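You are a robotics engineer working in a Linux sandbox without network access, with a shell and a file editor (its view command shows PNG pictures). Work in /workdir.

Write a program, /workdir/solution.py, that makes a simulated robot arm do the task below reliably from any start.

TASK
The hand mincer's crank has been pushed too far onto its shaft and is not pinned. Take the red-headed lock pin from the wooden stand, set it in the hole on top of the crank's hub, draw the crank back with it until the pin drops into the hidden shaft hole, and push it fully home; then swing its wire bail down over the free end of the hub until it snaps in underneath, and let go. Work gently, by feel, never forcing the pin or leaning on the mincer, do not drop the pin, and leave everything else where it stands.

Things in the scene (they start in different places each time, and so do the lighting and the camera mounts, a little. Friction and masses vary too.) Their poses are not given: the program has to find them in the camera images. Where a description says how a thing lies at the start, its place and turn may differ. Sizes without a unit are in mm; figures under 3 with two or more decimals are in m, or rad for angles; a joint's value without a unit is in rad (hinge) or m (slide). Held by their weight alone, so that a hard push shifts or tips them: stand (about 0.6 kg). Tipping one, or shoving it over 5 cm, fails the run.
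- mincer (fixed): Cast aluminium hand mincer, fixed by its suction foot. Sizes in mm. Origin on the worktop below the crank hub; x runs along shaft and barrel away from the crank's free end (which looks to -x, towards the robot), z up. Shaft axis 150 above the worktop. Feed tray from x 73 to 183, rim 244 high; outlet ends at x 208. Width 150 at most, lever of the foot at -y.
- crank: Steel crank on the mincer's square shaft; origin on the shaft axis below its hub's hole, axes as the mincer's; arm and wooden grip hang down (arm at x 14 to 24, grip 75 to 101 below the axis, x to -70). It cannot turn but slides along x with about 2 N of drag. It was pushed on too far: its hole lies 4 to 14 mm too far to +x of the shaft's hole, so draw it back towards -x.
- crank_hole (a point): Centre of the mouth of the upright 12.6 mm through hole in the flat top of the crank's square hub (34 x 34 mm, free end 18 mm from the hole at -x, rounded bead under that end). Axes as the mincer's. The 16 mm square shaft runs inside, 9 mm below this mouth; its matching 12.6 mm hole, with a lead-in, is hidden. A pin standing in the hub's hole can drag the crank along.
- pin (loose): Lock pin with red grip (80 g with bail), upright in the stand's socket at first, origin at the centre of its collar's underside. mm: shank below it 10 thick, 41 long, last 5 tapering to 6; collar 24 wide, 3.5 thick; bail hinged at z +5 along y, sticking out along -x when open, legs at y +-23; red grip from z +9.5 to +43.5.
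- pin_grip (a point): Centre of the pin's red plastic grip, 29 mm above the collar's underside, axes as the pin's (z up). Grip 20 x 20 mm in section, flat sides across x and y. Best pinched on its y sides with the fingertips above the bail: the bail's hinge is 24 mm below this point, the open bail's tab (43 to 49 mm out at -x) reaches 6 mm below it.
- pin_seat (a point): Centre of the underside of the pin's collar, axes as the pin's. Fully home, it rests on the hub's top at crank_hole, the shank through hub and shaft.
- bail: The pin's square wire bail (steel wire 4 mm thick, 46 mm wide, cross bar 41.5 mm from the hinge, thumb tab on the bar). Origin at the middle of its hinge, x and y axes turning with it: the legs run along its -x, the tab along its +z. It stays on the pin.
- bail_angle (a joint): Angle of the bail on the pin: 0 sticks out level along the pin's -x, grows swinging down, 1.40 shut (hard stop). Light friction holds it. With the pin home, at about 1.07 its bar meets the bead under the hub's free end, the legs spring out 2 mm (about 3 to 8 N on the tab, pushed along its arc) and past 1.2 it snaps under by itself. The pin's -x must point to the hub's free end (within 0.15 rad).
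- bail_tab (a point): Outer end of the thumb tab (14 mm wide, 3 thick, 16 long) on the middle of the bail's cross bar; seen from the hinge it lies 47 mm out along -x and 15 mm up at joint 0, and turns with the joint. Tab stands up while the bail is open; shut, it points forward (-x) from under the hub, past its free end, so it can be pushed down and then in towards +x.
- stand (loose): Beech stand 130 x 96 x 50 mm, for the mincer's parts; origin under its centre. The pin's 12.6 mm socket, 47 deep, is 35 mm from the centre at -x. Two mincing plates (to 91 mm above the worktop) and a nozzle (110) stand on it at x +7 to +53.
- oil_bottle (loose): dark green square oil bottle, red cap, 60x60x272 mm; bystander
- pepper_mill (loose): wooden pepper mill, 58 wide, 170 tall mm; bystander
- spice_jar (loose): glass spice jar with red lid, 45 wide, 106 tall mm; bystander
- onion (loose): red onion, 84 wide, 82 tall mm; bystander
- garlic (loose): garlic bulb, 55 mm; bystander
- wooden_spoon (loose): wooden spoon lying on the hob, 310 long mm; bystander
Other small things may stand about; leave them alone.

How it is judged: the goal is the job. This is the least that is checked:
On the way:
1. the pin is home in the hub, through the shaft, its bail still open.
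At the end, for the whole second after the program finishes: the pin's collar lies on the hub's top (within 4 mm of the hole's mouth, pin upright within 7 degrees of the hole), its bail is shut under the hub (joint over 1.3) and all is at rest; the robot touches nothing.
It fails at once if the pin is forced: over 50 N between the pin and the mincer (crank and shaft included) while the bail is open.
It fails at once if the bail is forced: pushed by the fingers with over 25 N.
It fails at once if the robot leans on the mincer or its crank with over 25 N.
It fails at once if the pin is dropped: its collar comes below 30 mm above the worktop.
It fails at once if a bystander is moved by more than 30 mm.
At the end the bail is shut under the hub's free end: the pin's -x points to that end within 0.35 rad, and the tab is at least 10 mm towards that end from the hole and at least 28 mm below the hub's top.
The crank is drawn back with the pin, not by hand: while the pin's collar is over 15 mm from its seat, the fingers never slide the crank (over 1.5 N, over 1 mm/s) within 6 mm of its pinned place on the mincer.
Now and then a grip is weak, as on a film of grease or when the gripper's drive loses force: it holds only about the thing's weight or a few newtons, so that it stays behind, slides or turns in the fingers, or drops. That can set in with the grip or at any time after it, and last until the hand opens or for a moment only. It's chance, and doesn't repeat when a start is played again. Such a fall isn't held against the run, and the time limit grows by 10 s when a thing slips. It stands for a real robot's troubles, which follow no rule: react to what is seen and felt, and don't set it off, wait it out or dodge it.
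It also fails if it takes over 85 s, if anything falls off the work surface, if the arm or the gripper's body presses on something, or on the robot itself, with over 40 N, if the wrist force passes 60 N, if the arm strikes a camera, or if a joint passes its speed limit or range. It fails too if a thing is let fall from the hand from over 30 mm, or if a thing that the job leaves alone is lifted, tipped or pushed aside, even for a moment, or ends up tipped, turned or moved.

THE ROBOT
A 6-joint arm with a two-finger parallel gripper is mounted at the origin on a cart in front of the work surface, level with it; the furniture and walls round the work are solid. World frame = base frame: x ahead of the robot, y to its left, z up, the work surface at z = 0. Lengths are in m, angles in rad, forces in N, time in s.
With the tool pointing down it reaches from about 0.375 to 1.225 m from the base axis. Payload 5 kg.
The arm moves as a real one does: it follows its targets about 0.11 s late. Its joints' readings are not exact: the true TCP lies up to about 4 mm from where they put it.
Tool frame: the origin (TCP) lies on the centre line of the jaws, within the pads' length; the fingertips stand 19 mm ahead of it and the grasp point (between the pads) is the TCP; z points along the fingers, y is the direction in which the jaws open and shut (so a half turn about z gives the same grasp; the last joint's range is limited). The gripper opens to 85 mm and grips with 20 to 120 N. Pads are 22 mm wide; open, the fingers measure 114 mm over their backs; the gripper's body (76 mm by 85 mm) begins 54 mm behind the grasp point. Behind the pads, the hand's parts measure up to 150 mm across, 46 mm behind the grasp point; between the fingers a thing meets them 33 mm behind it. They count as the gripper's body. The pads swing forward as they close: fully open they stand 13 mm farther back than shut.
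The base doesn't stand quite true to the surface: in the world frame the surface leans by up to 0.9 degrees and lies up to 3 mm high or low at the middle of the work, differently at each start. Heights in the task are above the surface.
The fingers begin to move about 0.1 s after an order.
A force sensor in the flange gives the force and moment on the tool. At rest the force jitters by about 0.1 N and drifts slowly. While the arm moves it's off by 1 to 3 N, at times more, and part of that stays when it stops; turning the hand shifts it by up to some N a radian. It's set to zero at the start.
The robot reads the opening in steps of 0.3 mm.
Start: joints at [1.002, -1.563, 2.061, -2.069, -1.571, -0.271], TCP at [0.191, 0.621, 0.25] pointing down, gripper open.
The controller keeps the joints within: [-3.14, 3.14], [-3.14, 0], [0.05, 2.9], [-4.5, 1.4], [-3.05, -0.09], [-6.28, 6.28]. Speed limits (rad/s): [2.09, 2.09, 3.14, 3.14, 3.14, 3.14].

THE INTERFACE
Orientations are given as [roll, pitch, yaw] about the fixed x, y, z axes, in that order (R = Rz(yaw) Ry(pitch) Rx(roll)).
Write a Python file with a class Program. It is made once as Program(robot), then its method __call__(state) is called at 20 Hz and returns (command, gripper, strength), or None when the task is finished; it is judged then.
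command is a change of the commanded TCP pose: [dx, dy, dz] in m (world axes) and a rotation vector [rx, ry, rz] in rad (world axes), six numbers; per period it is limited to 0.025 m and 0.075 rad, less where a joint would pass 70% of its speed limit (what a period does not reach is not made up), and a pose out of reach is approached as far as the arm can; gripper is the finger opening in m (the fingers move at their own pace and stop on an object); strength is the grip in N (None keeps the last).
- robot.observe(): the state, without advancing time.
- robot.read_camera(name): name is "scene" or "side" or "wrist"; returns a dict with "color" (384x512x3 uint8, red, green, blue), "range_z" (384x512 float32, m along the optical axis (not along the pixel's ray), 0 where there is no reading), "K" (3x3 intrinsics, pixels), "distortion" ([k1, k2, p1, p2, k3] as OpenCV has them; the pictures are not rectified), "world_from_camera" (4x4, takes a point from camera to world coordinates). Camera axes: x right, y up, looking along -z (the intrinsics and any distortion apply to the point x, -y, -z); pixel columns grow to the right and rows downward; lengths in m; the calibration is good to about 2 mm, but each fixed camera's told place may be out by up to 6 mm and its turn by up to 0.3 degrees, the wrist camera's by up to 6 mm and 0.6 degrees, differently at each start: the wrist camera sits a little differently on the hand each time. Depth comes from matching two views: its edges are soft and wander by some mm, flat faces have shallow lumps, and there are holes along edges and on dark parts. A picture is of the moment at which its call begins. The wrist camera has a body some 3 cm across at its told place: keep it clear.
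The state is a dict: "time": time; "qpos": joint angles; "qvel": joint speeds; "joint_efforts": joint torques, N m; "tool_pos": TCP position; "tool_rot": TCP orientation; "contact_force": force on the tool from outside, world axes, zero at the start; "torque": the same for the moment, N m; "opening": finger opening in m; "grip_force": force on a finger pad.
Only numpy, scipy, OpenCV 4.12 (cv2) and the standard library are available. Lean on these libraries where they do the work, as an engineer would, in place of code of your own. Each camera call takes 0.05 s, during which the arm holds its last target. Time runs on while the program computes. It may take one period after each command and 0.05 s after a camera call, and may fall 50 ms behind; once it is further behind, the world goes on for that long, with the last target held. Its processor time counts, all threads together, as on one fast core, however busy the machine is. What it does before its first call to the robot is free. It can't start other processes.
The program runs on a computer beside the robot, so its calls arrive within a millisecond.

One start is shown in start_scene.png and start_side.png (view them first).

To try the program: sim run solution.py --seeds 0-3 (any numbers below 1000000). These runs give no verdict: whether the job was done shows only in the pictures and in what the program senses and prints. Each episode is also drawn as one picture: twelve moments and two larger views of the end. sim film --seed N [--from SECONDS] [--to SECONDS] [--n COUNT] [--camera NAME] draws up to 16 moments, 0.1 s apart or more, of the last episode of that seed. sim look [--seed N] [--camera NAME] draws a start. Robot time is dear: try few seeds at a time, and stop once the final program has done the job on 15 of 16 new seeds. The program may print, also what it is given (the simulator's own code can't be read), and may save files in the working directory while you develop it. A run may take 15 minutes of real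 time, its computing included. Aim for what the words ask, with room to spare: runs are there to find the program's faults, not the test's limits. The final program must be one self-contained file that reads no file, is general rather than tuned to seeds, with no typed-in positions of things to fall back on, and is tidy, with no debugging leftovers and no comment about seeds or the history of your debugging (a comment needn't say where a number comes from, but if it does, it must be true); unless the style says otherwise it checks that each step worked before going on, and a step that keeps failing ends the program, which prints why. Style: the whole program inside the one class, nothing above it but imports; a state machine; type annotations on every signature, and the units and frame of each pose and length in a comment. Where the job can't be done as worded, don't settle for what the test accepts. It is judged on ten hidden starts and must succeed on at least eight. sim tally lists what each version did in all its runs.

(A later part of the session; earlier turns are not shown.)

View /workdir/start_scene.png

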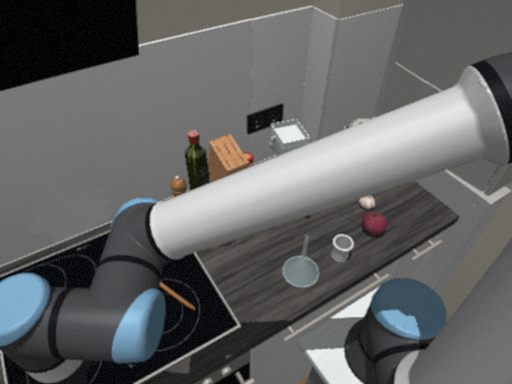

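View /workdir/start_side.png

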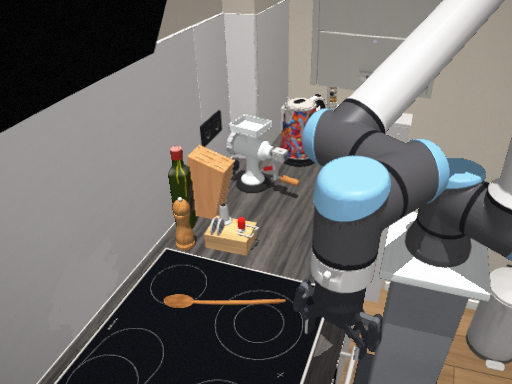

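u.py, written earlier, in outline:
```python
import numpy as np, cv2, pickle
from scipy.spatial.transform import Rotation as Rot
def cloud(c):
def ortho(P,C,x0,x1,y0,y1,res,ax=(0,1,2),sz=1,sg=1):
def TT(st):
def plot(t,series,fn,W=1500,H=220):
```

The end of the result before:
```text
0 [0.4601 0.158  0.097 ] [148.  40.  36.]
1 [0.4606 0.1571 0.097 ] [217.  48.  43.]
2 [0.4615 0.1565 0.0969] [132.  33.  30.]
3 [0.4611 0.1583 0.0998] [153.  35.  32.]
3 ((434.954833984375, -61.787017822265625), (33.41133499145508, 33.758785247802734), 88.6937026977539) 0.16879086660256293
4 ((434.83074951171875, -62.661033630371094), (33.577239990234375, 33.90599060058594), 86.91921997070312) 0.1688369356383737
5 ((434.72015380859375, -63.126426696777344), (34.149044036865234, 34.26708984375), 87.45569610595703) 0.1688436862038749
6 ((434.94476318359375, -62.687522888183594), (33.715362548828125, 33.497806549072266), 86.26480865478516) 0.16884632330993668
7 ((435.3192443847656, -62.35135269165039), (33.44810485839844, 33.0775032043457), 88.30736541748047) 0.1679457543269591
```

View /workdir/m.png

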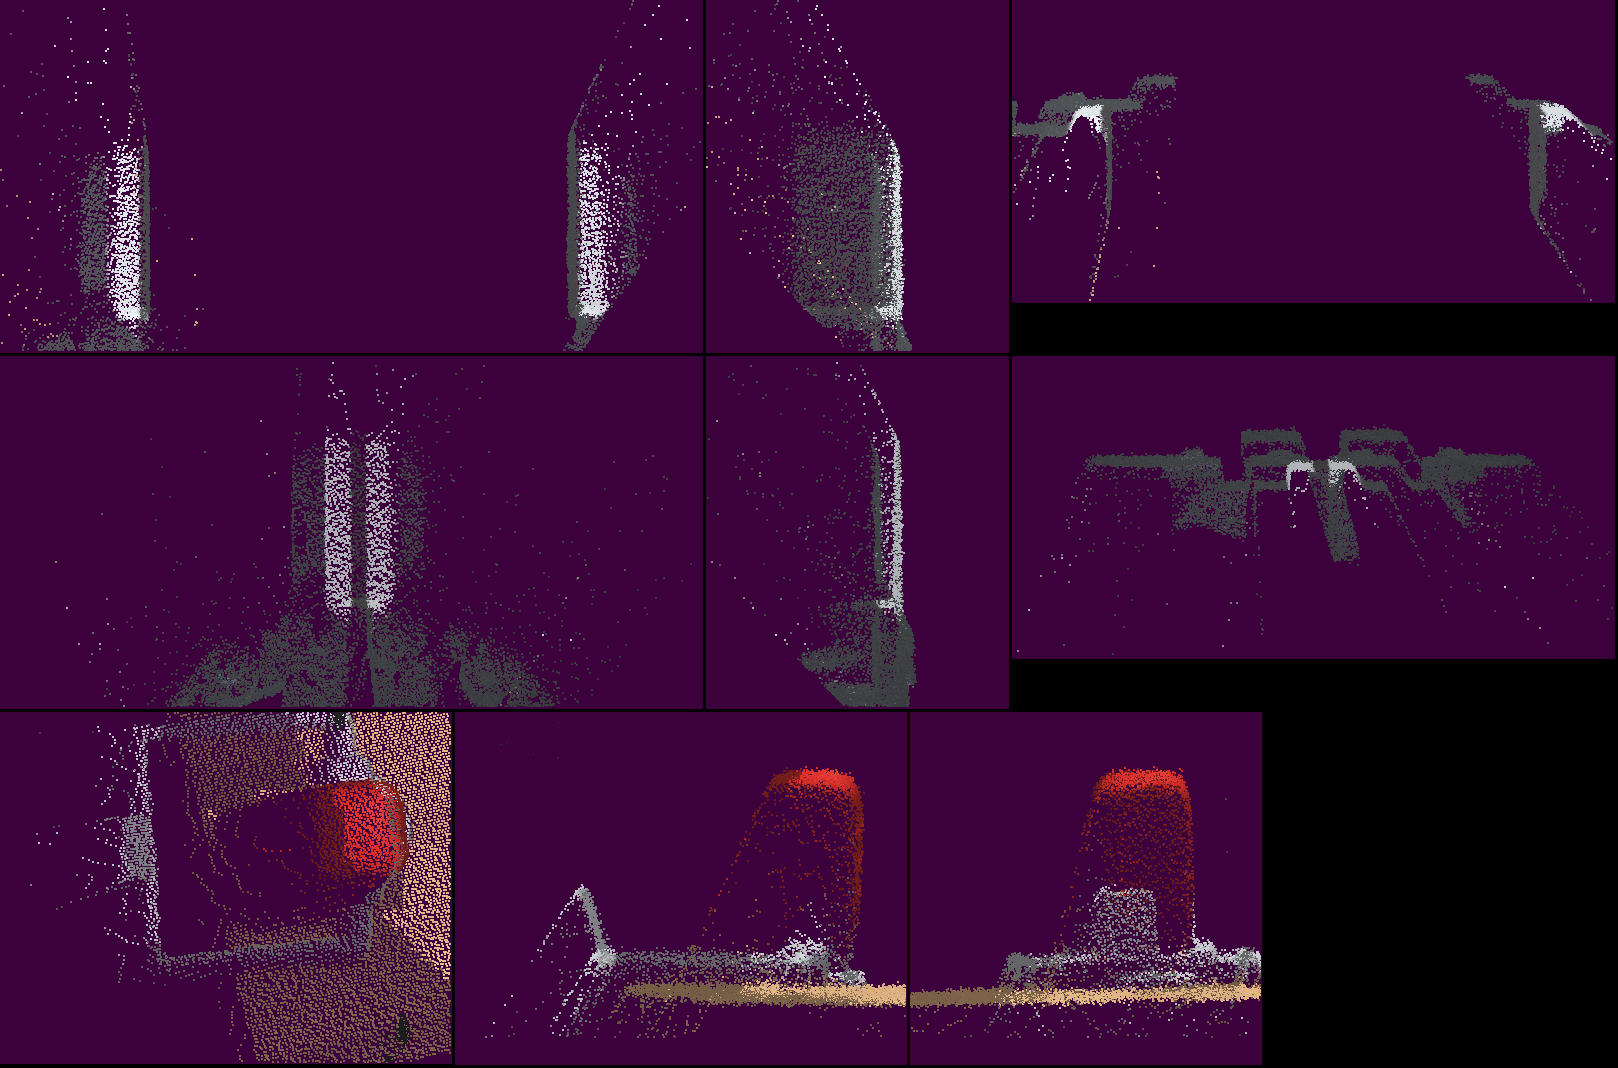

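```bash
cd /workdir; cat > head.py <<'E'
from collections.abc import Callable, Generator
from typing import Any

import cv2
import numpy as np
from scipy import ndimage
from scipy.optimize import least_squares
from scipy.spatial.transform import Rotation


class Program:
E
cat > percep.py <<'E'
    # ------------------------------------------------------------------ geometry

    @staticmethod
    def pose(position: Any = (0, 0, 0), rotvec: Any = (0, 0, 0)) -> np.ndarray:
        """4x4 pose from a position (m) and a rotation vector (rad), both in the parent frame."""
        matrix = np.eye(4)
        matrix[:3, :3] = Rotation.from_rotvec(rotvec).as_matrix()
        matrix[:3, 3] = position
        return matrix

    @staticmethod
    def to_local(frame: np.ndarray, points: np.ndarray) -> np.ndarray:
        """Points (m) given in the parent of `frame`, expressed in `frame`."""
        return (points - frame[:3, 3]) @ frame[:3, :3]

    @staticmethod
    def to_parent(frame: np.ndarray, points: Any) -> np.ndarray:
        """Points (m) given in `frame`, expressed in its parent."""
        return np.asarray(points) @ frame[:3, :3].T + frame[:3, 3]

    @staticmethod
    def yaw_of(frame: np.ndarray) -> float:
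        """Heading (rad) of the frame's x axis about its parent's z."""
        return float(np.arctan2(frame[1, 0], frame[0, 0]))

    @staticmethod
    def box_distance(points: np.ndarray, half: Any, radius: float) -> np.ndarray:
        """Signed distance (m) to a centred box with half sizes `half` and edge `radius` (m)."""
        q = np.abs(points) - np.asarray(half) + radius
        return np.linalg.norm(np.maximum(q, 0), axis=-1) + np.minimum(q.max(axis=-1), 0) - radius

    def grip_distance(self, points: np.ndarray) -> np.ndarray:
        """Signed distance (m) from points in the pin frame to the red grip."""
        return self.box_distance(points - (0, 0, 0.0265), (0.010, 0.010, 0.017), 0.004)

    def stem_distance(self, points: np.ndarray) -> np.ndarray:
        """Signed distance (m) from points in the pin frame to shank, collar and hinge."""
        x, y, z = points.T
        radial = np.hypot(x, y)
        taper = 0.4 * np.clip(-0.036 - z, 0, 0.005)
        shank = self.box_distance(np.c_[radial + taper, z + 0.0205], (0.005, 0.0205), 0.0)
        collar = self.box_distance(np.c_[radial, z - 0.00175], (0.012, 0.00175), 0.0005)
        hinge = self.box_distance(np.c_[np.hypot(x, z - self.HINGE_Z), y], (0.0045, 0.015), 0.001)
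        return np.minimum(np.minimum(shank, collar), hinge)

    def bail_distance(self, points: np.ndarray, angle: float) -> np.ndarray:
        """Signed distance (m) from points in the pin frame to the bail at `angle` (rad)."""
        x, y, z = points[:, 0], points[:, 1], points[:, 2] - self.HINGE_Z
        out = -x * np.cos(angle) - z * np.sin(angle)  # m along the legs, from the hinge
        up = -x * np.sin(angle) + z * np.cos(angle)  # m across the bail's plane
        loop = self.box_distance(np.c_[out - 0.02075, y], (0.02075, 0.023), 0.001)
        wire = np.hypot(loop, up) - 0.002
        along, across = (out - 0.0415) * 0.344 + up * 0.939, (out - 0.0415) * 0.939 - up * 0.344
        tab = self.box_distance(np.c_[along - 0.008, across, y], (0.008, 0.0015, 0.007), 0.0005)
        return np.minimum(wire, tab)

    # ---------------------------------------------------------------- perception

    def capture(self, name: str) -> dict[str, np.ndarray]:
        """One picture with a point (m, world) and colour classes for each pixel."""
        tool = self.tool_pose(self.robot.observe())
        image = self.robot.read_camera(name)
        depth = image["range_z"]
        if name not in self.rays:
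            rows, cols = np.indices(depth.shape, dtype=np.float32)
            pixels = np.stack([cols, rows], -1).reshape(-1, 1, 2)
            flat = cv2.undistortPoints(pixels, image["K"], np.asarray(image["distortion"]))
            self.rays[name] = np.dstack([flat.reshape(*depth.shape, 2) * (1, -1), -np.ones(depth.shape)])
        camera = np.array(image["world_from_camera"])
        if name == "wrist":
            camera[:3, 3] += tool[:3, :3] @ self.camera_shift
        rays = self.rays[name] @ camera[:3, :3].T
        valid = depth > 0
        # Pixels smeared over a depth edge lie on no surface.
        filled = np.where(valid, depth, cv2.medianBlur(depth, 3))
        step = cv2.morphologyEx(filled, cv2.MORPH_GRADIENT, np.ones((3, 3), np.uint8))
        red, green, blue = image["color"].astype(np.float32).transpose(2, 0, 1)
        high, low = np.maximum(np.maximum(red, green), blue), np.minimum(np.minimum(red, green), blue)
        return {
            "tool": tool, "eye": camera[:3, 3], "rays": rays, "valid": valid, "level": high,
            "points": camera[:3, 3] + rays * depth[..., None],
            "solid": valid & (step < 9 * depth / image["K"][0, 0]),
            "red": valid & (red > 2.1 * np.maximum(green, blue)) & (red > 35),
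            "grey": valid & (high - low < 0.25 * high + 4),
            "wood": valid & (red > 1.25 * blue) & (green > 0.65 * red) & (green < red) & (red > 50),
        }

    def find_stand_pins(self, view: dict[str, np.ndarray]) -> list[np.ndarray]:
        """Small red things at grip height over wood, best first: their positions (m, world)."""
        points = view["points"]
        height = points[..., 2]
        wood = points[view["wood"] & (np.abs(height - self.STAND_TOP) < 0.015)]
        labels, count = ndimage.label(view["red"] & (height > 0.045) & (height < 0.115))
        found = []
        for index, window in enumerate(ndimage.find_objects(labels), 1):
            blob = points[window][labels[window] == index]
            centre = np.median(blob, axis=0)
            if len(blob) < 12 or np.median(np.linalg.norm((blob - centre)[:, :2], axis=1)) > 0.014:
                continue
            support = int((np.linalg.norm((wood - centre)[:, :2], axis=1) < 0.05).sum())
            if support > 20:
                found.append((support, centre))
        return [centre for _, centre in sorted(found, key=lambda item: -item[0])]

    def find_trays(self, view: dict[str, np.ndarray]) -> list[np.ndarray]:
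        """Free-standing grey things that end at the feed tray's height, best first (m, world)."""
        cell = 0.01  # m, grid of the map seen from above
        keep = view["valid"] & (view["points"][..., 2] > 0.20) & (view["points"][..., 2] < 0.30)
        keep &= np.linalg.norm(view["points"][..., :2], axis=-1) < 1.2
        points, grey = view["points"][keep], view["grey"][keep]
        cells = tuple(((points[:, :2] + 1.2) / cell).astype(int).T)
        occupancy = np.zeros((241, 241), int)
        np.add.at(occupancy, cells, 1)
        labels, count = ndimage.label(occupancy >= 3, np.ones((3, 3)))
        found = []
        for index in range(1, count + 1):
            member = labels[cells] == index
            if member.sum() < 80:
                continue
            low, high = np.percentile(points[member], [2, 98], axis=0)
            size = (high - low)[:2]
            if abs(high[2] - self.TRAY_TOP) < 0.02 and 0.05 < size.max() < 0.19:
                found.append((grey[member].mean() - 3 * np.abs(size - 0.105).sum(), (low + high) / 2))
        return [centre for _, centre in sorted(found, key=lambda item: -item[0])]

    def measure_camera_shift(self, view: dict[str, np.ndarray]) -> np.ndarray | None:
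        """Correction (m, tool frame) that puts the shut pads, as seen, where they are."""
        points = self.to_local(view["tool"], view["points"])
        x, y, z = points.transpose(2, 0, 1)
        near = view["valid"] & (np.abs(x - self.PAD_HALF) < 0.010) & (np.abs(y) < 0.018)
        side = near & (np.abs(z + 0.001) < 0.009)
        if side.sum() < 300:
            return None
        light = side & (view["level"] > 0.7 * np.percentile(view["level"][side], 90))
        face_x = float(np.median(x[light]))
        # The pads' light sides, drawn on their own plane, lie evenly about the jaws' centre line.
        eye = self.to_local(view["tool"], view["eye"])
        rays = view["rays"][light] @ view["tool"][:3, :3]
        across = eye[1] + rays[:, 1] * (face_x - eye[0]) / rays[:, 0]
        low, high = np.percentile(across, [15, 85])
        centre_y = (low + high) / 2
        heel = near & (view["level"] > 0.7 * np.median(view["level"][light])) & (z < -0.008) & (z > -0.03)
        heel &= (x < face_x - 0.0012) & (np.abs(np.abs(y - centre_y) - 0.004) < 0.0012)
        if heel.sum() < 10 or not 0.007 < high - low < 0.014:
            return None
        return np.array([self.PAD_HALF - face_x, -centre_y, self.PAD_HEEL - np.median(z[heel])])

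    def find_hub(self, view: dict[str, np.ndarray]) -> np.ndarray | None:
        """Pose (world) of the mouth of the hub's hole, from the outline of the hub's flat top."""
        height = view["points"][..., 2]
        band = view["solid"] & view["grey"] & (np.abs(height - self.HUB_TOP) < 0.016)
        best, least = None, 0.007  # m, the most that the outline's size may be out
        for level in np.arange(-0.012, 0.0121, 0.002) + self.HUB_TOP:
            labels, _ = ndimage.label(band & (np.abs(height - level) < 0.002))
            for index in np.flatnonzero(np.bincount(labels.ravel())[1:] > 600) + 1:
                patch = labels == index
                top = float(np.median(height[patch]))
                if abs(top - level) > 0.0012:
                    continue
                rays = view["rays"][patch]
                flat = view["eye"][:2] + rays[:, :2] * ((top - view["eye"][2]) / rays[:, 2:])
                centre, size, degrees = cv2.minAreaRect((flat * 1000).astype(np.float32))
                error = np.abs(np.sort(size) / 1000 - (0.034, 0.042)).sum()
                yaw = np.radians(degrees) + (np.pi / 2 if size[1] > size[0] else 0)
                yaw = (yaw + np.pi / 2) % np.pi - np.pi / 2  # the free end looks at the robot
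                hub = self.pose((*np.array(centre) / 1000, top), (0, 0, yaw)) @ self.pose((-0.003, 0, 0))
                has_hole = (np.linalg.norm(flat - hub[:2, 3], axis=1) < 0.004).mean() < 0.01
                if has_hole and error < least:
                    best, least = hub, error
        return None if best is None else self.refine_hub(view, best)

    def refine_hub(self, view: dict[str, np.ndarray], hub: np.ndarray) -> np.ndarray:
        """The hub's pose (world) with its top's outline moved onto the colour picture's edges."""
        window = view["valid"] & (np.linalg.norm(view["points"] - hub[:3, 3], axis=-1) < 0.035)
        window = ndimage.binary_dilation(window, iterations=6)
        rays = view["rays"][window]
        plane = view["eye"] + rays * ((hub[2, 3] - view["eye"][2]) / rays[:, 2:])
        shade = np.log(cv2.GaussianBlur(view["level"], (0, 0), 0.7) + 10)
        edge = np.minimum(np.hypot(*np.gradient(shade)), 0.15)[window]
        near = np.abs(self.box_distance(self.to_local(hub, plane)[:, :2] - (0.003, 0), (0.021, 0.017), 0)) < 0.003
        near |= np.abs(np.linalg.norm(plane - hub[:3, 3], axis=1) - 0.007) < 0.003
        plane, edge = plane[near], edge[near] - edge[near].mean()

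        def moved(change: np.ndarray) -> np.ndarray:
            """`change`: x, y (mm, hub frame) and yaw (1/20 rad)."""
            return hub @ self.pose((change[0] / 1000, change[1] / 1000, 0), (0, 0, change[2] / 20))

        def cost(change: np.ndarray) -> float:
            local = self.to_local(moved(change), plane)[:, :2]
            outline = self.box_distance(local - (0.003, 0), (0.021, 0.017), 0)
            return -float(edge @ np.exp(-0.5 * (outline / 0.0006) ** 2))

        simplex = np.vstack([np.zeros(3), 0.6 * np.eye(3)])
        options = {"initial_simplex": simplex, "xatol": 0.03, "fatol": 0.1}
        return moved(minimize(cost, np.zeros(3), method="Nelder-Mead", bounds=[(-2, 2)] * 3, options=options).x)

    def pin_points(self, view: dict[str, np.ndarray], pin: np.ndarray) -> tuple[np.ndarray, np.ndarray]:
        """Red points and steel points (m, world) round the pose `pin`, without the fingers'."""
        near = view["solid"] & (np.linalg.norm(view["points"] - pin[:3, 3], axis=-1) < 0.07)
        red, steel = view["points"][near & view["red"]], view["points"][near & view["grey"]]
        steel = steel[self.to_local(view["tool"], steel)[:, 2] > self.FINGERTIP + 0.002]
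        return red[:: len(red) // 500 + 1], steel

    def fit_pin(self, red: np.ndarray, steel: np.ndarray, guess: np.ndarray, angle: float,
                hold: Any) -> tuple[np.ndarray, float, float]:
        """Fit the pin's shape to points (m, world), from pose `guess` (world) and bail `angle` (rad).

        `hold` weights the turns about the pin's x, y, z towards the guess (m of residual per rad).
        Returns the pose (world), the bail angle (rad) and the share of red points on the grip.
        """
        def placed(change: np.ndarray) -> np.ndarray:
            return guess @ self.pose(change[:3], change[3:6])

        def metal(points: np.ndarray, change: np.ndarray) -> np.ndarray:
            local = self.to_local(placed(change), points)
            return np.minimum(self.stem_distance(local), self.bail_distance(local, change[6]))

        def residuals(change: np.ndarray, points: np.ndarray) -> np.ndarray:
            grip = self.grip_distance(self.to_local(placed(change), red))
            return np.r_[grip, metal(points, change), np.repeat(change[3:6] * hold, 20), 0.002 * (change[6] - angle)]

        change = np.r_[np.zeros(6), angle]
        for reach in (0.005, 0.002):  # m from the shape within which a point counts
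            points = steel[np.abs(metal(steel, change)) < reach]
            change = least_squares(residuals, change, args=(points[:: len(points) // 700 + 1],), loss="soft_l1",
                                   f_scale=0.0006, x_scale=[0.001] * 3 + [0.03] * 4, max_nfev=12, xtol=1e-3).x
        share = (np.abs(self.grip_distance(self.to_local(placed(change), red))) < 0.0015).mean()
        return placed(change), float(change[6]), float(share)

    def find_upright_pin(self, view: dict[str, np.ndarray], near: np.ndarray) -> tuple[np.ndarray, float] | None:
        """Pose (world) and bail angle (rad) of a pin standing with its grip near `near` (m, world)."""
        grip = view["points"][view["red"] & view["solid"] & (np.linalg.norm(view["points"] - near, axis=-1) < 0.045)]
        if len(grip) < 100:
            return None
        top = np.median(grip[grip[:, 2] > np.percentile(grip[:, 2], 90) - 0.002], axis=0)
        seat = top - (0, 0, self.GRIP_TOP)
        red, steel = self.pin_points(view, self.pose(seat))
        steel = steel[steel[:, 2] > seat[2] + 0.002]
        sample = steel[:: len(steel) // 1200 + 1]
        guesses = [(self.pose(seat, (0, 0, yaw)), angle)
                   for yaw in np.arange(-np.pi, np.pi, 0.08) for angle in (-0.15, 0.0, 0.15)]
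        support = [(np.abs(self.bail_distance(self.to_local(guess, sample), angle)) < 0.002).sum()
                   for guess, angle in guesses]
        if max(support) < 30:
            return None
        pin, angle, share = self.fit_pin(red, steel, *guesses[int(np.argmax(support))], (0.1, 0.1, 0))
        return (pin, angle) if share > 0.7 else None

    def tool_pose(self, state: dict[str, Any]) -> np.ndarray:
        """The measured TCP pose (world)."""
        return self.pose(state["tool_pos"], Rotation.from_euler("xyz", state["tool_rot"]).as_rotvec())
E
sed -i 's/import least_squares/import least_squares, minimize/' head.py
cat > t1.py <<'E'
from u import *
import time
src=open('head.py').read()+'''
    HINGE_Z=.005;STAND_TOP=.05;TRAY_TOP=.244;PAD_HALF=.011;PAD_HEEL=-.0185;HUB_TOP=.167;FINGERTIP=.019;GRIP_TOP=.0435
'''+open('percep.py').read()
exec(src)
class R:
    def observe(s):return s.st
    def read_camera(s,n):return s.c[n]
p=Program();p.robot=R();p.rays={};p.camera_shift=np.zeros(3)
def V(st,c,n):
    p.robot.st=st;p.robot.c=c;return p.capture(n)
o=pickle.load(open('d/p0.pkl','rb'))
for n in('side','scene'):
    v=V(o['st'],o,n);print(n,p.find_stand_pins(v),p.find_trays(v))
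log,pics=pickle.load(open('d/p1.pkl','rb'))
for i in (6,7):
    s=p.measure_camera_shift(V(*pics[i],'wrist'));print(s*1000)
p.camera_shift=s
for i in range(8):
    t=time.time();v=V(*pics[i],'wrist');t1=time.time()
    h=p.find_hub(v);t2=time.time()
    if h is not None:
        r=p.refine_hub;p.refine_hub=lambda v,h:h;h0=p.find_hub(v);p.refine_hub=r
        print(i,'hub',h[:3,3]*1000,p.yaw_of(h),'raw',h0[:3,3]*1000,p.yaw_of(h0),t1-t,t2-t1)
    for c in p.find_stand_pins(v):
        t=time.time();r=p.find_upright_pin(v,c)
        print(i,'pin',c,r and (r[0][:3,3]*1000,Rot.from_matrix(r[0][:3,:3]).as_rotvec(),r[1]),time.time()-t)
E
OMP_NUM_THREADS=1 python3 t1.py
```

```text
side [array([0.4625, 0.1644, 0.0723])] [array([ 0.5547, -0.0673,  0.2211]), array([ 0.5348, -0.3633,  0.2156])]
scene [] [array([ 0.5684, -0.0728,  0.23  ]), array([ 0.5404, -0.3836,  0.2219]), array([0.71  , 0.0509, 0.2126])]
[ 2.8281 -1.2134  1.0652]
[ 2.8638 -1.2708  0.6697]
0 pin [0.4647 0.16   0.0952] (array([461.9619, 160.084 ,  52.782 ]), array([ 0.0026, -0.0012,  0.0806]), -0.01112732851369626) 0.18010902404785156
1 pin [0.4659 0.1595 0.0951] (array([462.35  , 158.4275,  52.879 ]), array([ 0.0073, -0.0011,  0.0623]), -0.02720890128330329) 0.36156249046325684
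2 pin [0.4675 0.1591 0.0948] (array([462.9687, 157.6649,  52.9424]), array([ 0.0066, -0.0008,  0.0604]), -0.022120753032275606) 0.3722255229949951
3 hub [438.2627 -60.6148 167.9995] -0.05347829188517042 raw [439.4194 -60.7426 167.9995] -0.07270922460717966 0.012093305587768555 0.07649850845336914
3 pin [0.4648 0.154  0.096 ] (array([463.509 , 161.1564,  55.7231]), array([ 0.0007, -0.0004,  0.0615]), -0.010428817326563183) 0.19846534729003906
4 hub [438.6102 -61.5763 168.0739] -0.05000055439787889 raw [439.4509 -61.2656 168.0739] -0.05371223076137177 0.0531315803527832 0.09907770156860352
4 pin [0.4636 0.1504 0.0759] None 0.09678936004638672
5 hub [438.7628 -62.0225 168.0705] -0.05367485832937487 raw [439.6749 -61.5582 168.0705] -0.06580777580029372 0.01786017417907715 0.1195368766784668
6 hub [438.6011 -61.5575 168.0666] -0.05270467743797113 raw [439.6287 -61.0719 168.0666] -0.05557910668551714 0.016150474548339844 0.1208488941192627
6 pin [0.4638 0.1501 0.076 ] None 0.08741354942321777
7 hub [439.2974 -61.6275 167.8707] -0.05276823445840331 raw [439.3368 -61.3702 167.8707] -0.06356299731746606 0.014570236206054688 0.10075616836547852
7 pin [0.4629 0.1503 0.0745] None 0.13410639762878418
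```

```bash
cd /workdir; cat > body2.py <<'E'
    HINGE_Z=.005;STAND_TOP=.05;TRAY_TOP=.244;PAD_HALF=.011;PAD_HEEL=-.0185;HUB_TOP=.167;FINGERTIP=.019;GRIP_TOP=.0435
    def __init__(s, robot):
        s.robot=robot; s.g=None; s.log=[]; s.pics=[]; s.op=0.0; s.rays={}; s.camera_shift=np.zeros(3); s.tag=''
    def __call__(s, st):
        s.st=st
        if s.g is None:
            s.T=s.tool_pose(st); s.g=s.run()
        s.log.append((st,s.T.copy(),s.tag))
        try: T=next(s.g)
        except Exception as e:
            import pickle,traceback;traceback.print_exc()
            pickle.dump((s.log,s.pics),open('/workdir/d/p2.pkl','wb')); return None
        c=np.r_[T[:3,3]-s.T[:3,3],Rotation.from_matrix(T[:3,:3]@s.T[:3,:3].T).as_rotvec()];s.T=T
        return c,s.op,80
    def move(s,G,v=0.3,settle=6):
        A=s.T.copy();d=G[:3,3]-A[:3,3];w=Rotation.from_matrix(G[:3,:3]@A[:3,:3].T).as_rotvec()
        n=int(max(np.linalg.norm(d)/v,np.linalg.norm(w)/0.8,0.3)*1.5*20)
        for u in np.linspace(0,1,n+1)[1:]:
            u=3*u*u-2*u**3;T=s.pose(A[:3,3]+d*u,w*u);T[:3,:3]=T[:3,:3]@A[:3,:3];yield T
        yield from s.wait(settle)
    def wait(s,n):
        for i in range(n): yield s.T
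    def down(s,p,yaw): return s.pose(p,(0,0,yaw))@s.pose(rotvec=(np.pi,0,0))
    def snap(s):
        s.pics.append((s.robot.observe(),{'wrist':s.robot.read_camera('wrist')},s.camera_shift));return s.capture('wrist')
    def run(s):
        v=s.capture('side');pin=s.find_stand_pins(v)[0];tray=s.find_trays(v)[0];print(pin,tray)
        yield from s.move(s.down([tray[0]-.128,tray[1],.32],0))
        s.camera_shift=s.measure_camera_shift(s.capture('wrist'));print(s.camera_shift)
        hub=s.find_hub(s.snap())
        yield from s.move(s.down(hub[:3,3]+[0,0,.086],s.yaw_of(hub)))
        hub=s.find_hub(s.snap());print(hub)
        s.op=.042
        yield from s.move(s.down([*pin[:2],.25],0))
        P,a=s.find_upright_pin(s.snap(),pin)
        yield from s.move(s.down(P[:3,3]+[0,0,.075],s.yaw_of(P)))
        P,a=s.find_upright_pin(s.snap(),pin);print(P,a)
        yield from s.move(s.down(P[:3,3]+[0,0,.033],s.yaw_of(P)),v=.08)
        s.snap();s.op=0
        yield from s.wait(20);s.snap()
        yield from s.move(s.down(P[:3,3]+[0,0,.033+.06],s.yaw_of(P)),v=.08);s.snap()
        yield from s.move(s.down([*P[:2,3],hub[2,3]+.1],s.yaw_of(hub)))
        yield from s.move(s.down(hub[:3,3]+[0,0,.086],s.yaw_of(hub)))
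        v=s.snap();G=s.T@s.pose((0,0,.033),(np.pi,0,0))
        Q,a,sh=s.fit_pin(*s.pin_points(v,G),G,a,(.02,.001,.02));H=np.linalg.inv(s.T)@Q;print(H,a,sh)
        tip=s.to_parent(Q,(0,0,-.041));T=s.T.copy();T[:3,3]+=hub[:3,3]+[0,0,.002]-tip
        yield from s.move(T,v=.05);s.snap()
        F0=s.st['contact_force'].copy();s.tag='down'
        for i in range(120):
            F=s.st['contact_force']-F0
            if F[2]>3:break
            T=s.T.copy();T[2,3]-=.003*.05;yield T
        print(i,F)
        yield from s.wait(20);s.snap();s.tag='drag'
        z0=s.T[2,3];x=0
        for i in range(260):
            F=s.st['contact_force']-F0
            T=s.T.copy();T[2,3]+=np.clip((F[2]-4)*.0003,-.002,.004)*.05
            if z0-T[2,3]<.004 and x<.016: T[:3,3]-=hub[:3,0]*.002*.05;x+=.0001
            if np.linalg.norm(F)>30:break
            yield T
        print(x,F);s.snap()
E
cat head.py body2.py percep.py > p2.py; time sim run p2.py --seeds 1; python3 -c "
from u import *
log,pics=pickle.load(open('d/p2.pkl','rb'))
im=[p[1]['wrist']['color'][...,::-1] for p in pics]
cv2.imwrite('m.png',grid([im[i:i+4] for i in range(0,len(im),4)]))
t=np.array([l[0]['time'] for l in log]);F=np.array([l[0]['contact_force'] for l in log]);P=np.array([l[0]['tool_pos'] for l in log]);M=np.array([l[0]['torque'] for l in log]);C=np.array([l[1][:3,3] for l in log])
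m=np.array([l[2]!='' for l in log])
plot(t[m],[('F',F[m]-F[m][0]),('M',M[m]-M[m][0]),('P',(P[m]-P[m][0])*1e3),('P-C',(P-C)[m]*1e3)],'m2.png')
for l in log:
  if 0.015<l[0]['opening']<.04 and l[0]['time']>8 and l[0]['time']<14: print(round(l[0]['time'],2),l[0]['opening'],l[0]['grip_force'],l[0]['contact_force'])
" | head -40
```

View /workdir/m.png

View /workdir/m2.png

```text
seed 1: ran (36.63 s, 0.82 s of it while the program computed)
  peaks (forces smoothed over 0.04 s; joint_speed as a share of its limit): {'wrist_N': 5.61, 'joint_speed': 0.4}
  printed:
    Traceback (most recent call last):
      File "/workdir/p2.py", line 20, in __call__
        try: T=next(s.g)
               ~~~~^^^^^
    StopIteration
    [0.47180466 0.10916789 0.07976533] [ 0.5624374  -0.10854081  0.22245471]
    [2.02654476e-03 4.50781116e-03 4.20829419e-05]
    [[ 0.97497903 -0.22229686  0.          0.44687106]
     [ 0.22229686  0.97497903  0.         -0.12737769]
     [ 0.          0.          1.          0.16798691]
     [ 0.          0.          0.          1.        ]]
    [[ 9.92221949e-01  1.24478192e-01 -8.85187625e-04  4.72680180e-01]
     [-1.24479159e-01  9.92221572e-01 -1.13639529e-03  1.08361620e-01]
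     [ 7.36845825e-04  1.23774376e-03  9.99998963e-01  5.03098675e-02]
     [ 0.00000000e+00  0.00000000e+00  0.00000000e+00  1.00000000e+00]] 0.0058619180354119995
    [[ 9.99913608e-01  5.89976862e-03  1.17460689e-02 -2.63501174e-04]
     [ 5.88720482e-03 -9.99982061e-01  1.10390799e-03  3.48173885e-07]
     [ 1.17523710e-02 -1.03466110e-03 -9.99930403e-01  3.34602472e-02]
     [ 0.00000000e+00  0.00000000e+00  0.00000000e+00  1.00000000e+00]] 0.01152733822688428 0.9957173447537473
    109 [-0.48009714  0.51489805  3.71761784]
    0.016099999999999958 [-0.00832821  0.41160672  3.99138877]
seed 1 drawn, picture: /workdir/pics/film_3_1.png
1 run
9.88 0.036176 0.0 [-8.9961  0.8637  0.5631]
9.93 0.028832 0.0 [-9.0918  0.6651  0.5961]
9.97 0.021216 0.0 [-8.9458  0.862   0.3723]
10.03 0.018768 78.18504452705383 [-9.2749  1.0537  2.7532]
10.07 0.018768 78.20085525512695 [-8.8348  0.703   3.8477]
10.12 0.018768 78.1982696056366 [-8.9726  1.0617  4.0993]
10.18 0.018768 78.19794058799744 [-9.026   0.8973  3.8478]
10.22 0.018768 78.19849133491516 [-8.9571  0.8367  3.7007]
10.28 0.018768 78.1985592842102 [-8.9549  0.9125  3.271 ]
10.32 0.018768 78.19883465766907 [-8.9682  0.9095  3.9058]
10.38 0.018768 78.19884181022644 [-8.9127  1.1016  3.6972]
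10.43 0.018768 78.19821238517761 [-8.8707  1.0964  3.907 ]
10.47 0.018768 78.19813370704651 [-9.0323  0.8439  3.5676]
10.53 0.018768 78.19809436798096 [-9.4231  0.871   3.6657]
10.57 0.018768 78.19814085960388 [-9.1299  0.7025  3.8448]
10.62 0.018768 78.1980836391449 [-8.9926  0.8078  3.7505]
10.68 0.018768 78.19807291030884 [-8.987   0.8608  3.7113]
10.72 0.018768 78.19805145263672 [-8.9486  0.6517  3.4155]
10.88 0.018768 78.17032814025879 [-8.6112  0.9591  2.5051]
10.93 0.018768 78.02445530891418 [-8.9359  0.4697 -0.5734]
10.97 0.018768 78.03130388259888 [-8.7293  0.531  -0.2489]
11.03 0.018768 78.03491950035095 [-9.157   0.6306 -0.9807]
11.07 0.018768 78.03755164146423 [-9.5328  0.6445 -0.6479]
11.12 0.018768 78.0380630493164 [-8.8492  0.7908 -1.7752]
11.18 0.018768 78.03967595100403 [-9.3331  0.3734 -1.1388]
11.22 0.018768 78.03974747657776 [-9.2814  0.8689 -1.4054]
11.28 0.018768 78.0407166481018 [-9.0745  1.2703 -1.4027]
11.32 0.018768 78.04233312606812 [-9.0074  1.5198 -1.3821]
11.38 0.018768 78.04138541221619 [-8.2675  1.011  -0.7833]
11.43 0.018768 78.0423367023468 [-8.7514  0.656  -2.1637]
11.47 0.018768 78.04314136505127 [-8.7147  0.0723 -1.9995]
11.53 0.018768 78.04380655288696 [-8.9786 -0.157  -1.8511]
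11.57 0.018768 78.0445396900177 [-9.2613  0.4859 -1.2482]
11.62 0.018768 78.04535865783691 [-9.415   0.0852 -1.4287]
11.68 0.018768 78.04458618164062 [-9.2898 -0.259  -1.4697]
11.72 0.018768 78.04478645324707 [-9.3583 -0.2151 -0.7419]
11.78 0.018768 78.04404258728027 [-8.9189  0.8639 -1.1571]
11.82 0.018768 78.04517984390259 [-8.8864  0.6757 -0.7438]
11.88 0.018768 78.04577708244324 [-9.4307  0.5219 -0.432 ]
11.93 0.018768 78.04473996162415 [-8.7843  0.5113 -0.4205]

real	2m46.370s
user	0m0.068s
sys	0m0.016s
```

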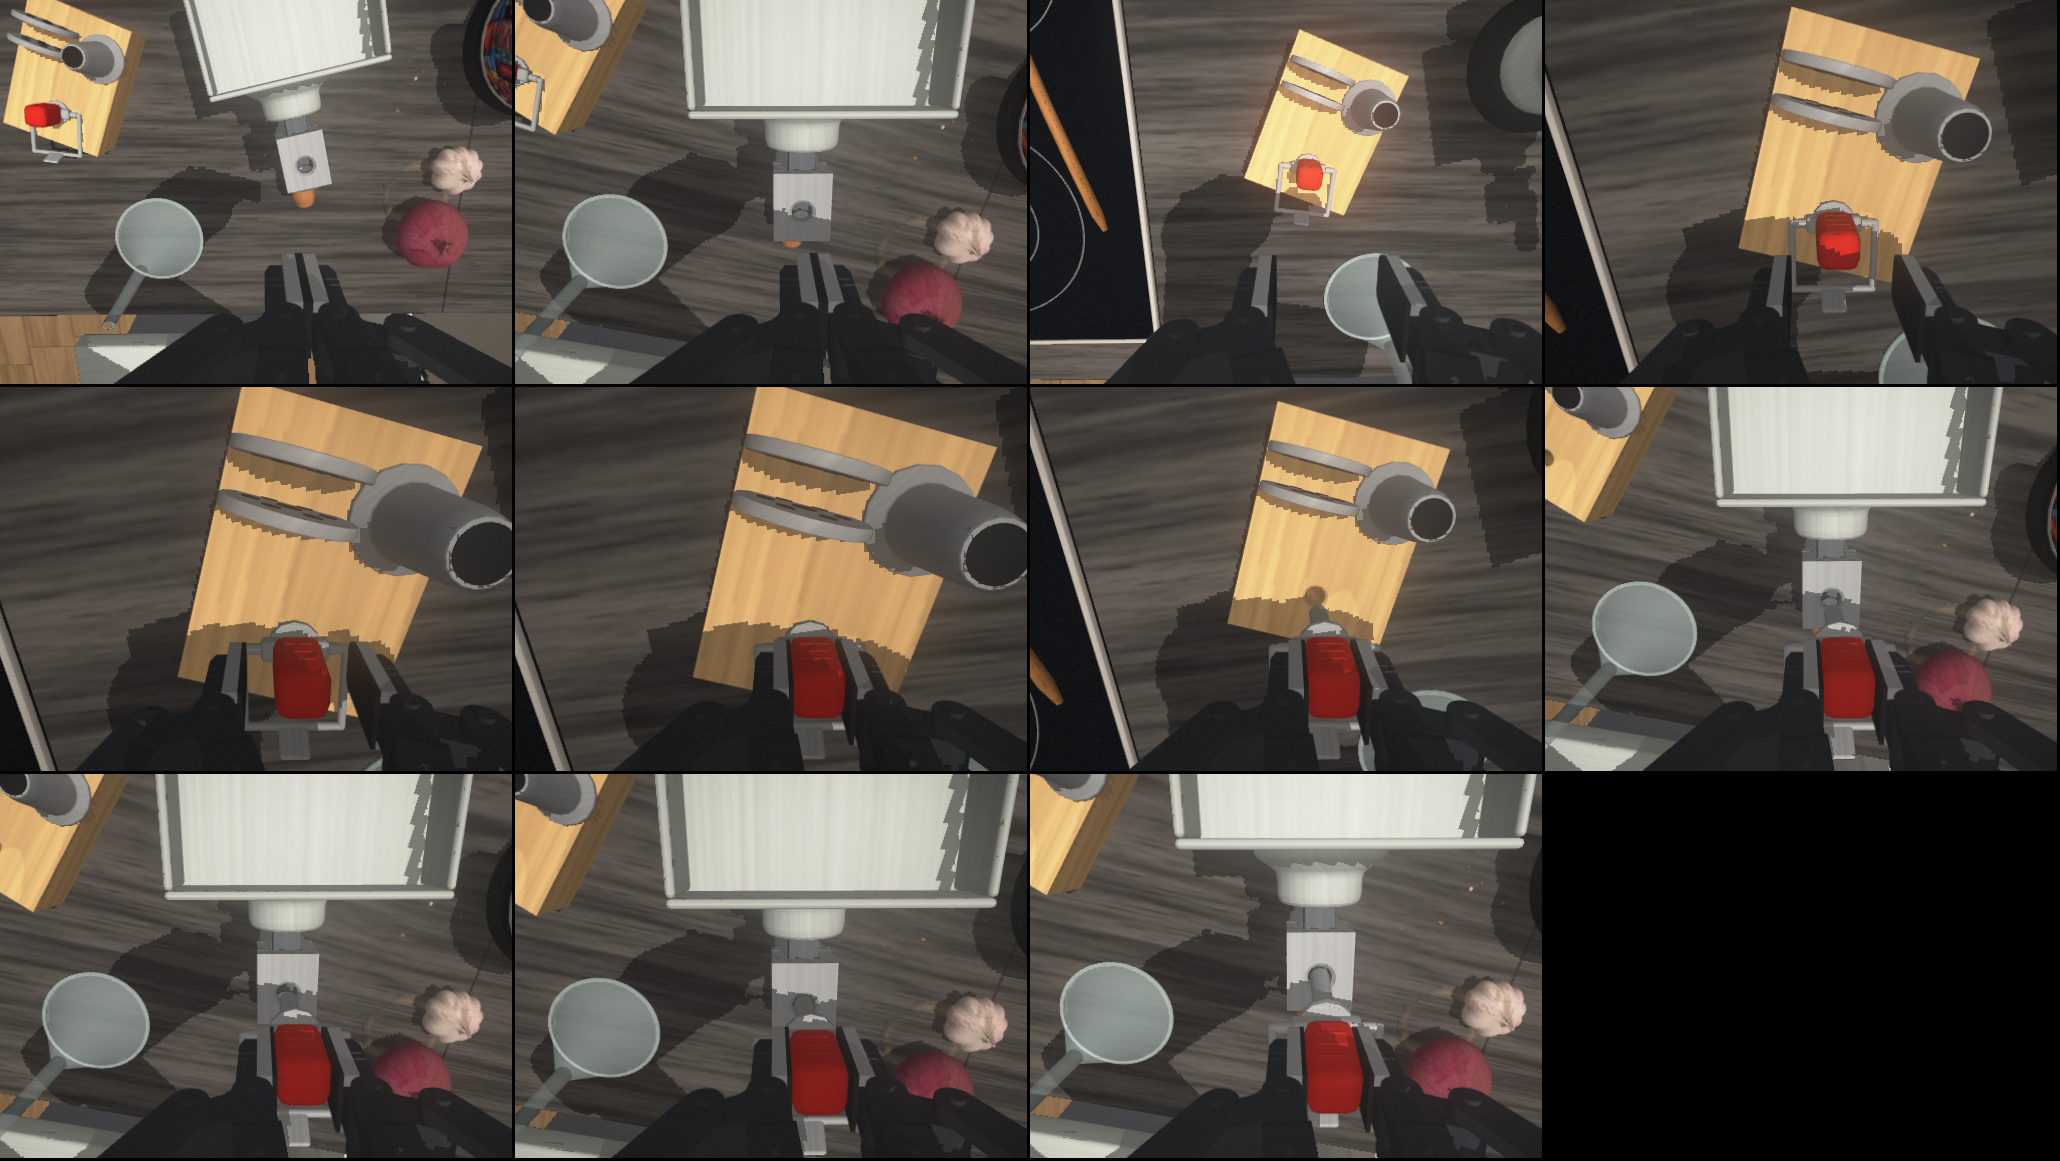

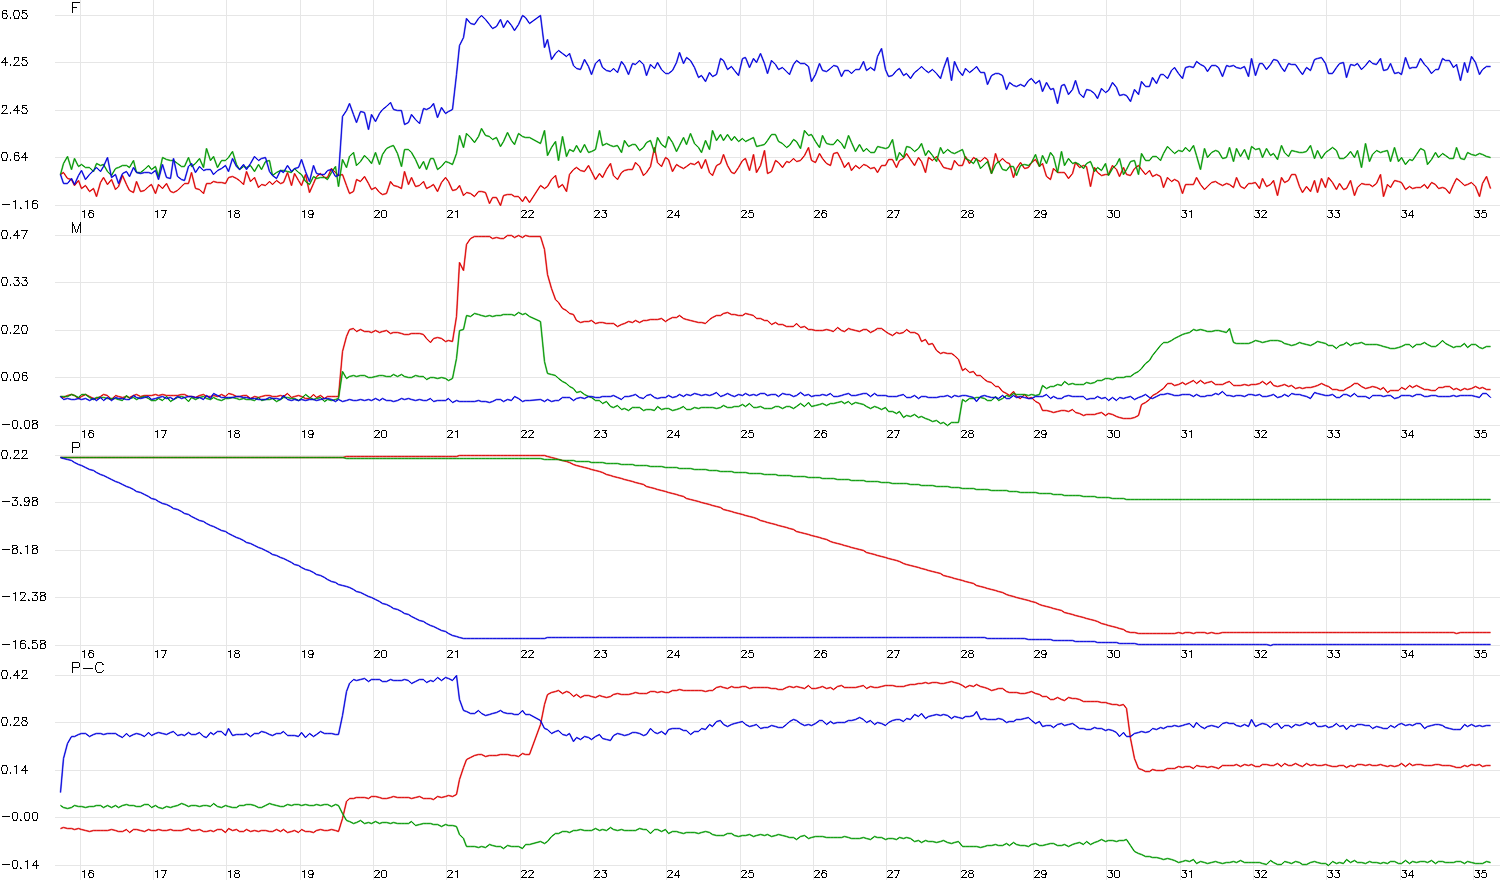

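```bash
cd /workdir; cat > t2.py <<'E'
exec(open('t1.py').read().split("o=pickle")[0])
log,pics=pickle.load(open('d/p2.pkl','rb'))
print([round(l[0]['grip_force'],1) for l in log[200::20]],[l[0]['opening'] for l in log[200::40]])
rows=[]
for i in range(5,11):
    p.camera_shift=pics[i][2];v=V(*pics[i][:2],'wrist');G=v['tool']@p.pose((0,0,.033),(np.pi,0,0))
    t=time.time();red,steel=p.pin_points(v,G);out=[]
    for s in (steel,steel[:0]):
        t=time.time();Q,a,sh=p.fit_pin(red,s,G,0,(.02,.001,.02));H=np.linalg.inv(G)@Q
        print(i,len(red),len(s),H[:3,3]*1e3,Rot.from_matrix(H[:3,:3]).as_rotvec(),'tip',p.to_parent(H,(0,0,-.041))*1e3,round(a,2),sh,round(time.time()-t,3))
    P=p.to_local(G,np.vstack([red,steel]));C=np.vstack([np.tile([255,0,0],(len(red),1)),np.full((len(steel),3),200)]).astype(np.uint8)
    rows.append(ortho(P,C,-.06,.02,-.05,.055,.0003,(0,2,1),2))
cv2.imwrite('m.png',grid([rows]))
E
OMP_NUM_THREADS=1 python3 t2.py
```

View /workdir/m.png

```text
[78.0, 78.0, 78.0, 78.1, 15.7, 15.7, 15.7, 15.7, 15.7, 15.7, 15.7, 15.0, 15.7, 15.9, 15.8, 15.7, 15.6, 15.7, 15.7, 15.9, 15.9, 15.9, 15.9, 15.9] [0.018768, 0.018768, 0.019856, 0.019856, 0.019856, 0.019856, 0.019856, 0.019856, 0.019856, 0.019856, 0.019856, 0.019856]
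5 465 2577 [-0.113   0.0073 -0.3997] [ 0.0077  0.0095 -0.0038] tip [ -0.5007   0.3238 -41.3966] 0.02 0.9849462365591398 0.161
5 465 0 [ 0.1931 -0.3939 -0.6326] [-0.0033  0.002   0.0034] tip [  0.1123  -0.5286 -41.6323] 0.0 0.989247311827957 0.092
6 466 2620 [-0.1529  0.2931 -0.3676] [ 0.0017  0.0113 -0.0034] tip [ -0.6181   0.362  -41.3649] 0.02 0.9892703862660944 0.095
6 466 0 [-0.1577  0.0469 -0.5152] [-0.0046  0.0126  0.0045] tip [ -0.673   -0.1417 -41.5115] 0.0 0.9914163090128756 0.055
7 472 5330 [-0.1597  0.493  -0.3556] [ 0.0028  0.01   -0.0079] tip [ -0.5712   0.6096 -41.3534] 0.01 0.9830508474576272 0.142
7 472 0 [ 0.2208  0.1826 -0.554 ] [-0.0085 -0.001   0.0064] tip [  0.2634  -0.167  -41.5524] 0.0 0.9915254237288136 0.054
8 470 6481 [-0.1456 -0.3135 -0.2245] [ 0.0087  0.0095 -0.0094] tip [ -0.5338   0.0433 -41.2211] 0.01 0.9851063829787234 0.109
8 470 0 [ 0.3033 -0.6301 -0.3837] [-0.0001 -0.0039 -0.0042] tip [  0.4631  -0.6339 -41.3834] 0.0 0.9851063829787234 0.071
9 459 6098 [ 0.5883 -1.3146  4.1727] [-0.0256 -0.0234  0.0014] tip [  1.5462  -2.363  -36.8027] -0.0 0.9934640522875817 0.169
9 459 0 [-0.496  -0.3714  4.1524] [0.002  0.0136 0.0006] tip [ -1.0528  -0.291  -36.8438] 0.0 0.9978213507625272 0.051
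10 455 7334 [4.7553 1.2723 4.1701] [ 0.0417 -0.1436 -0.0066] tip [ 10.6276   2.9544 -36.3723] 0.03 0.9538461538461539 0.131
10 455 0 [ 7.3314 -0.7382  4.0043] [ 0.0009 -0.2233 -0.0022] tip [ 16.409   -0.7131 -35.9781] 0.0 0.9956043956043956 0.039
```

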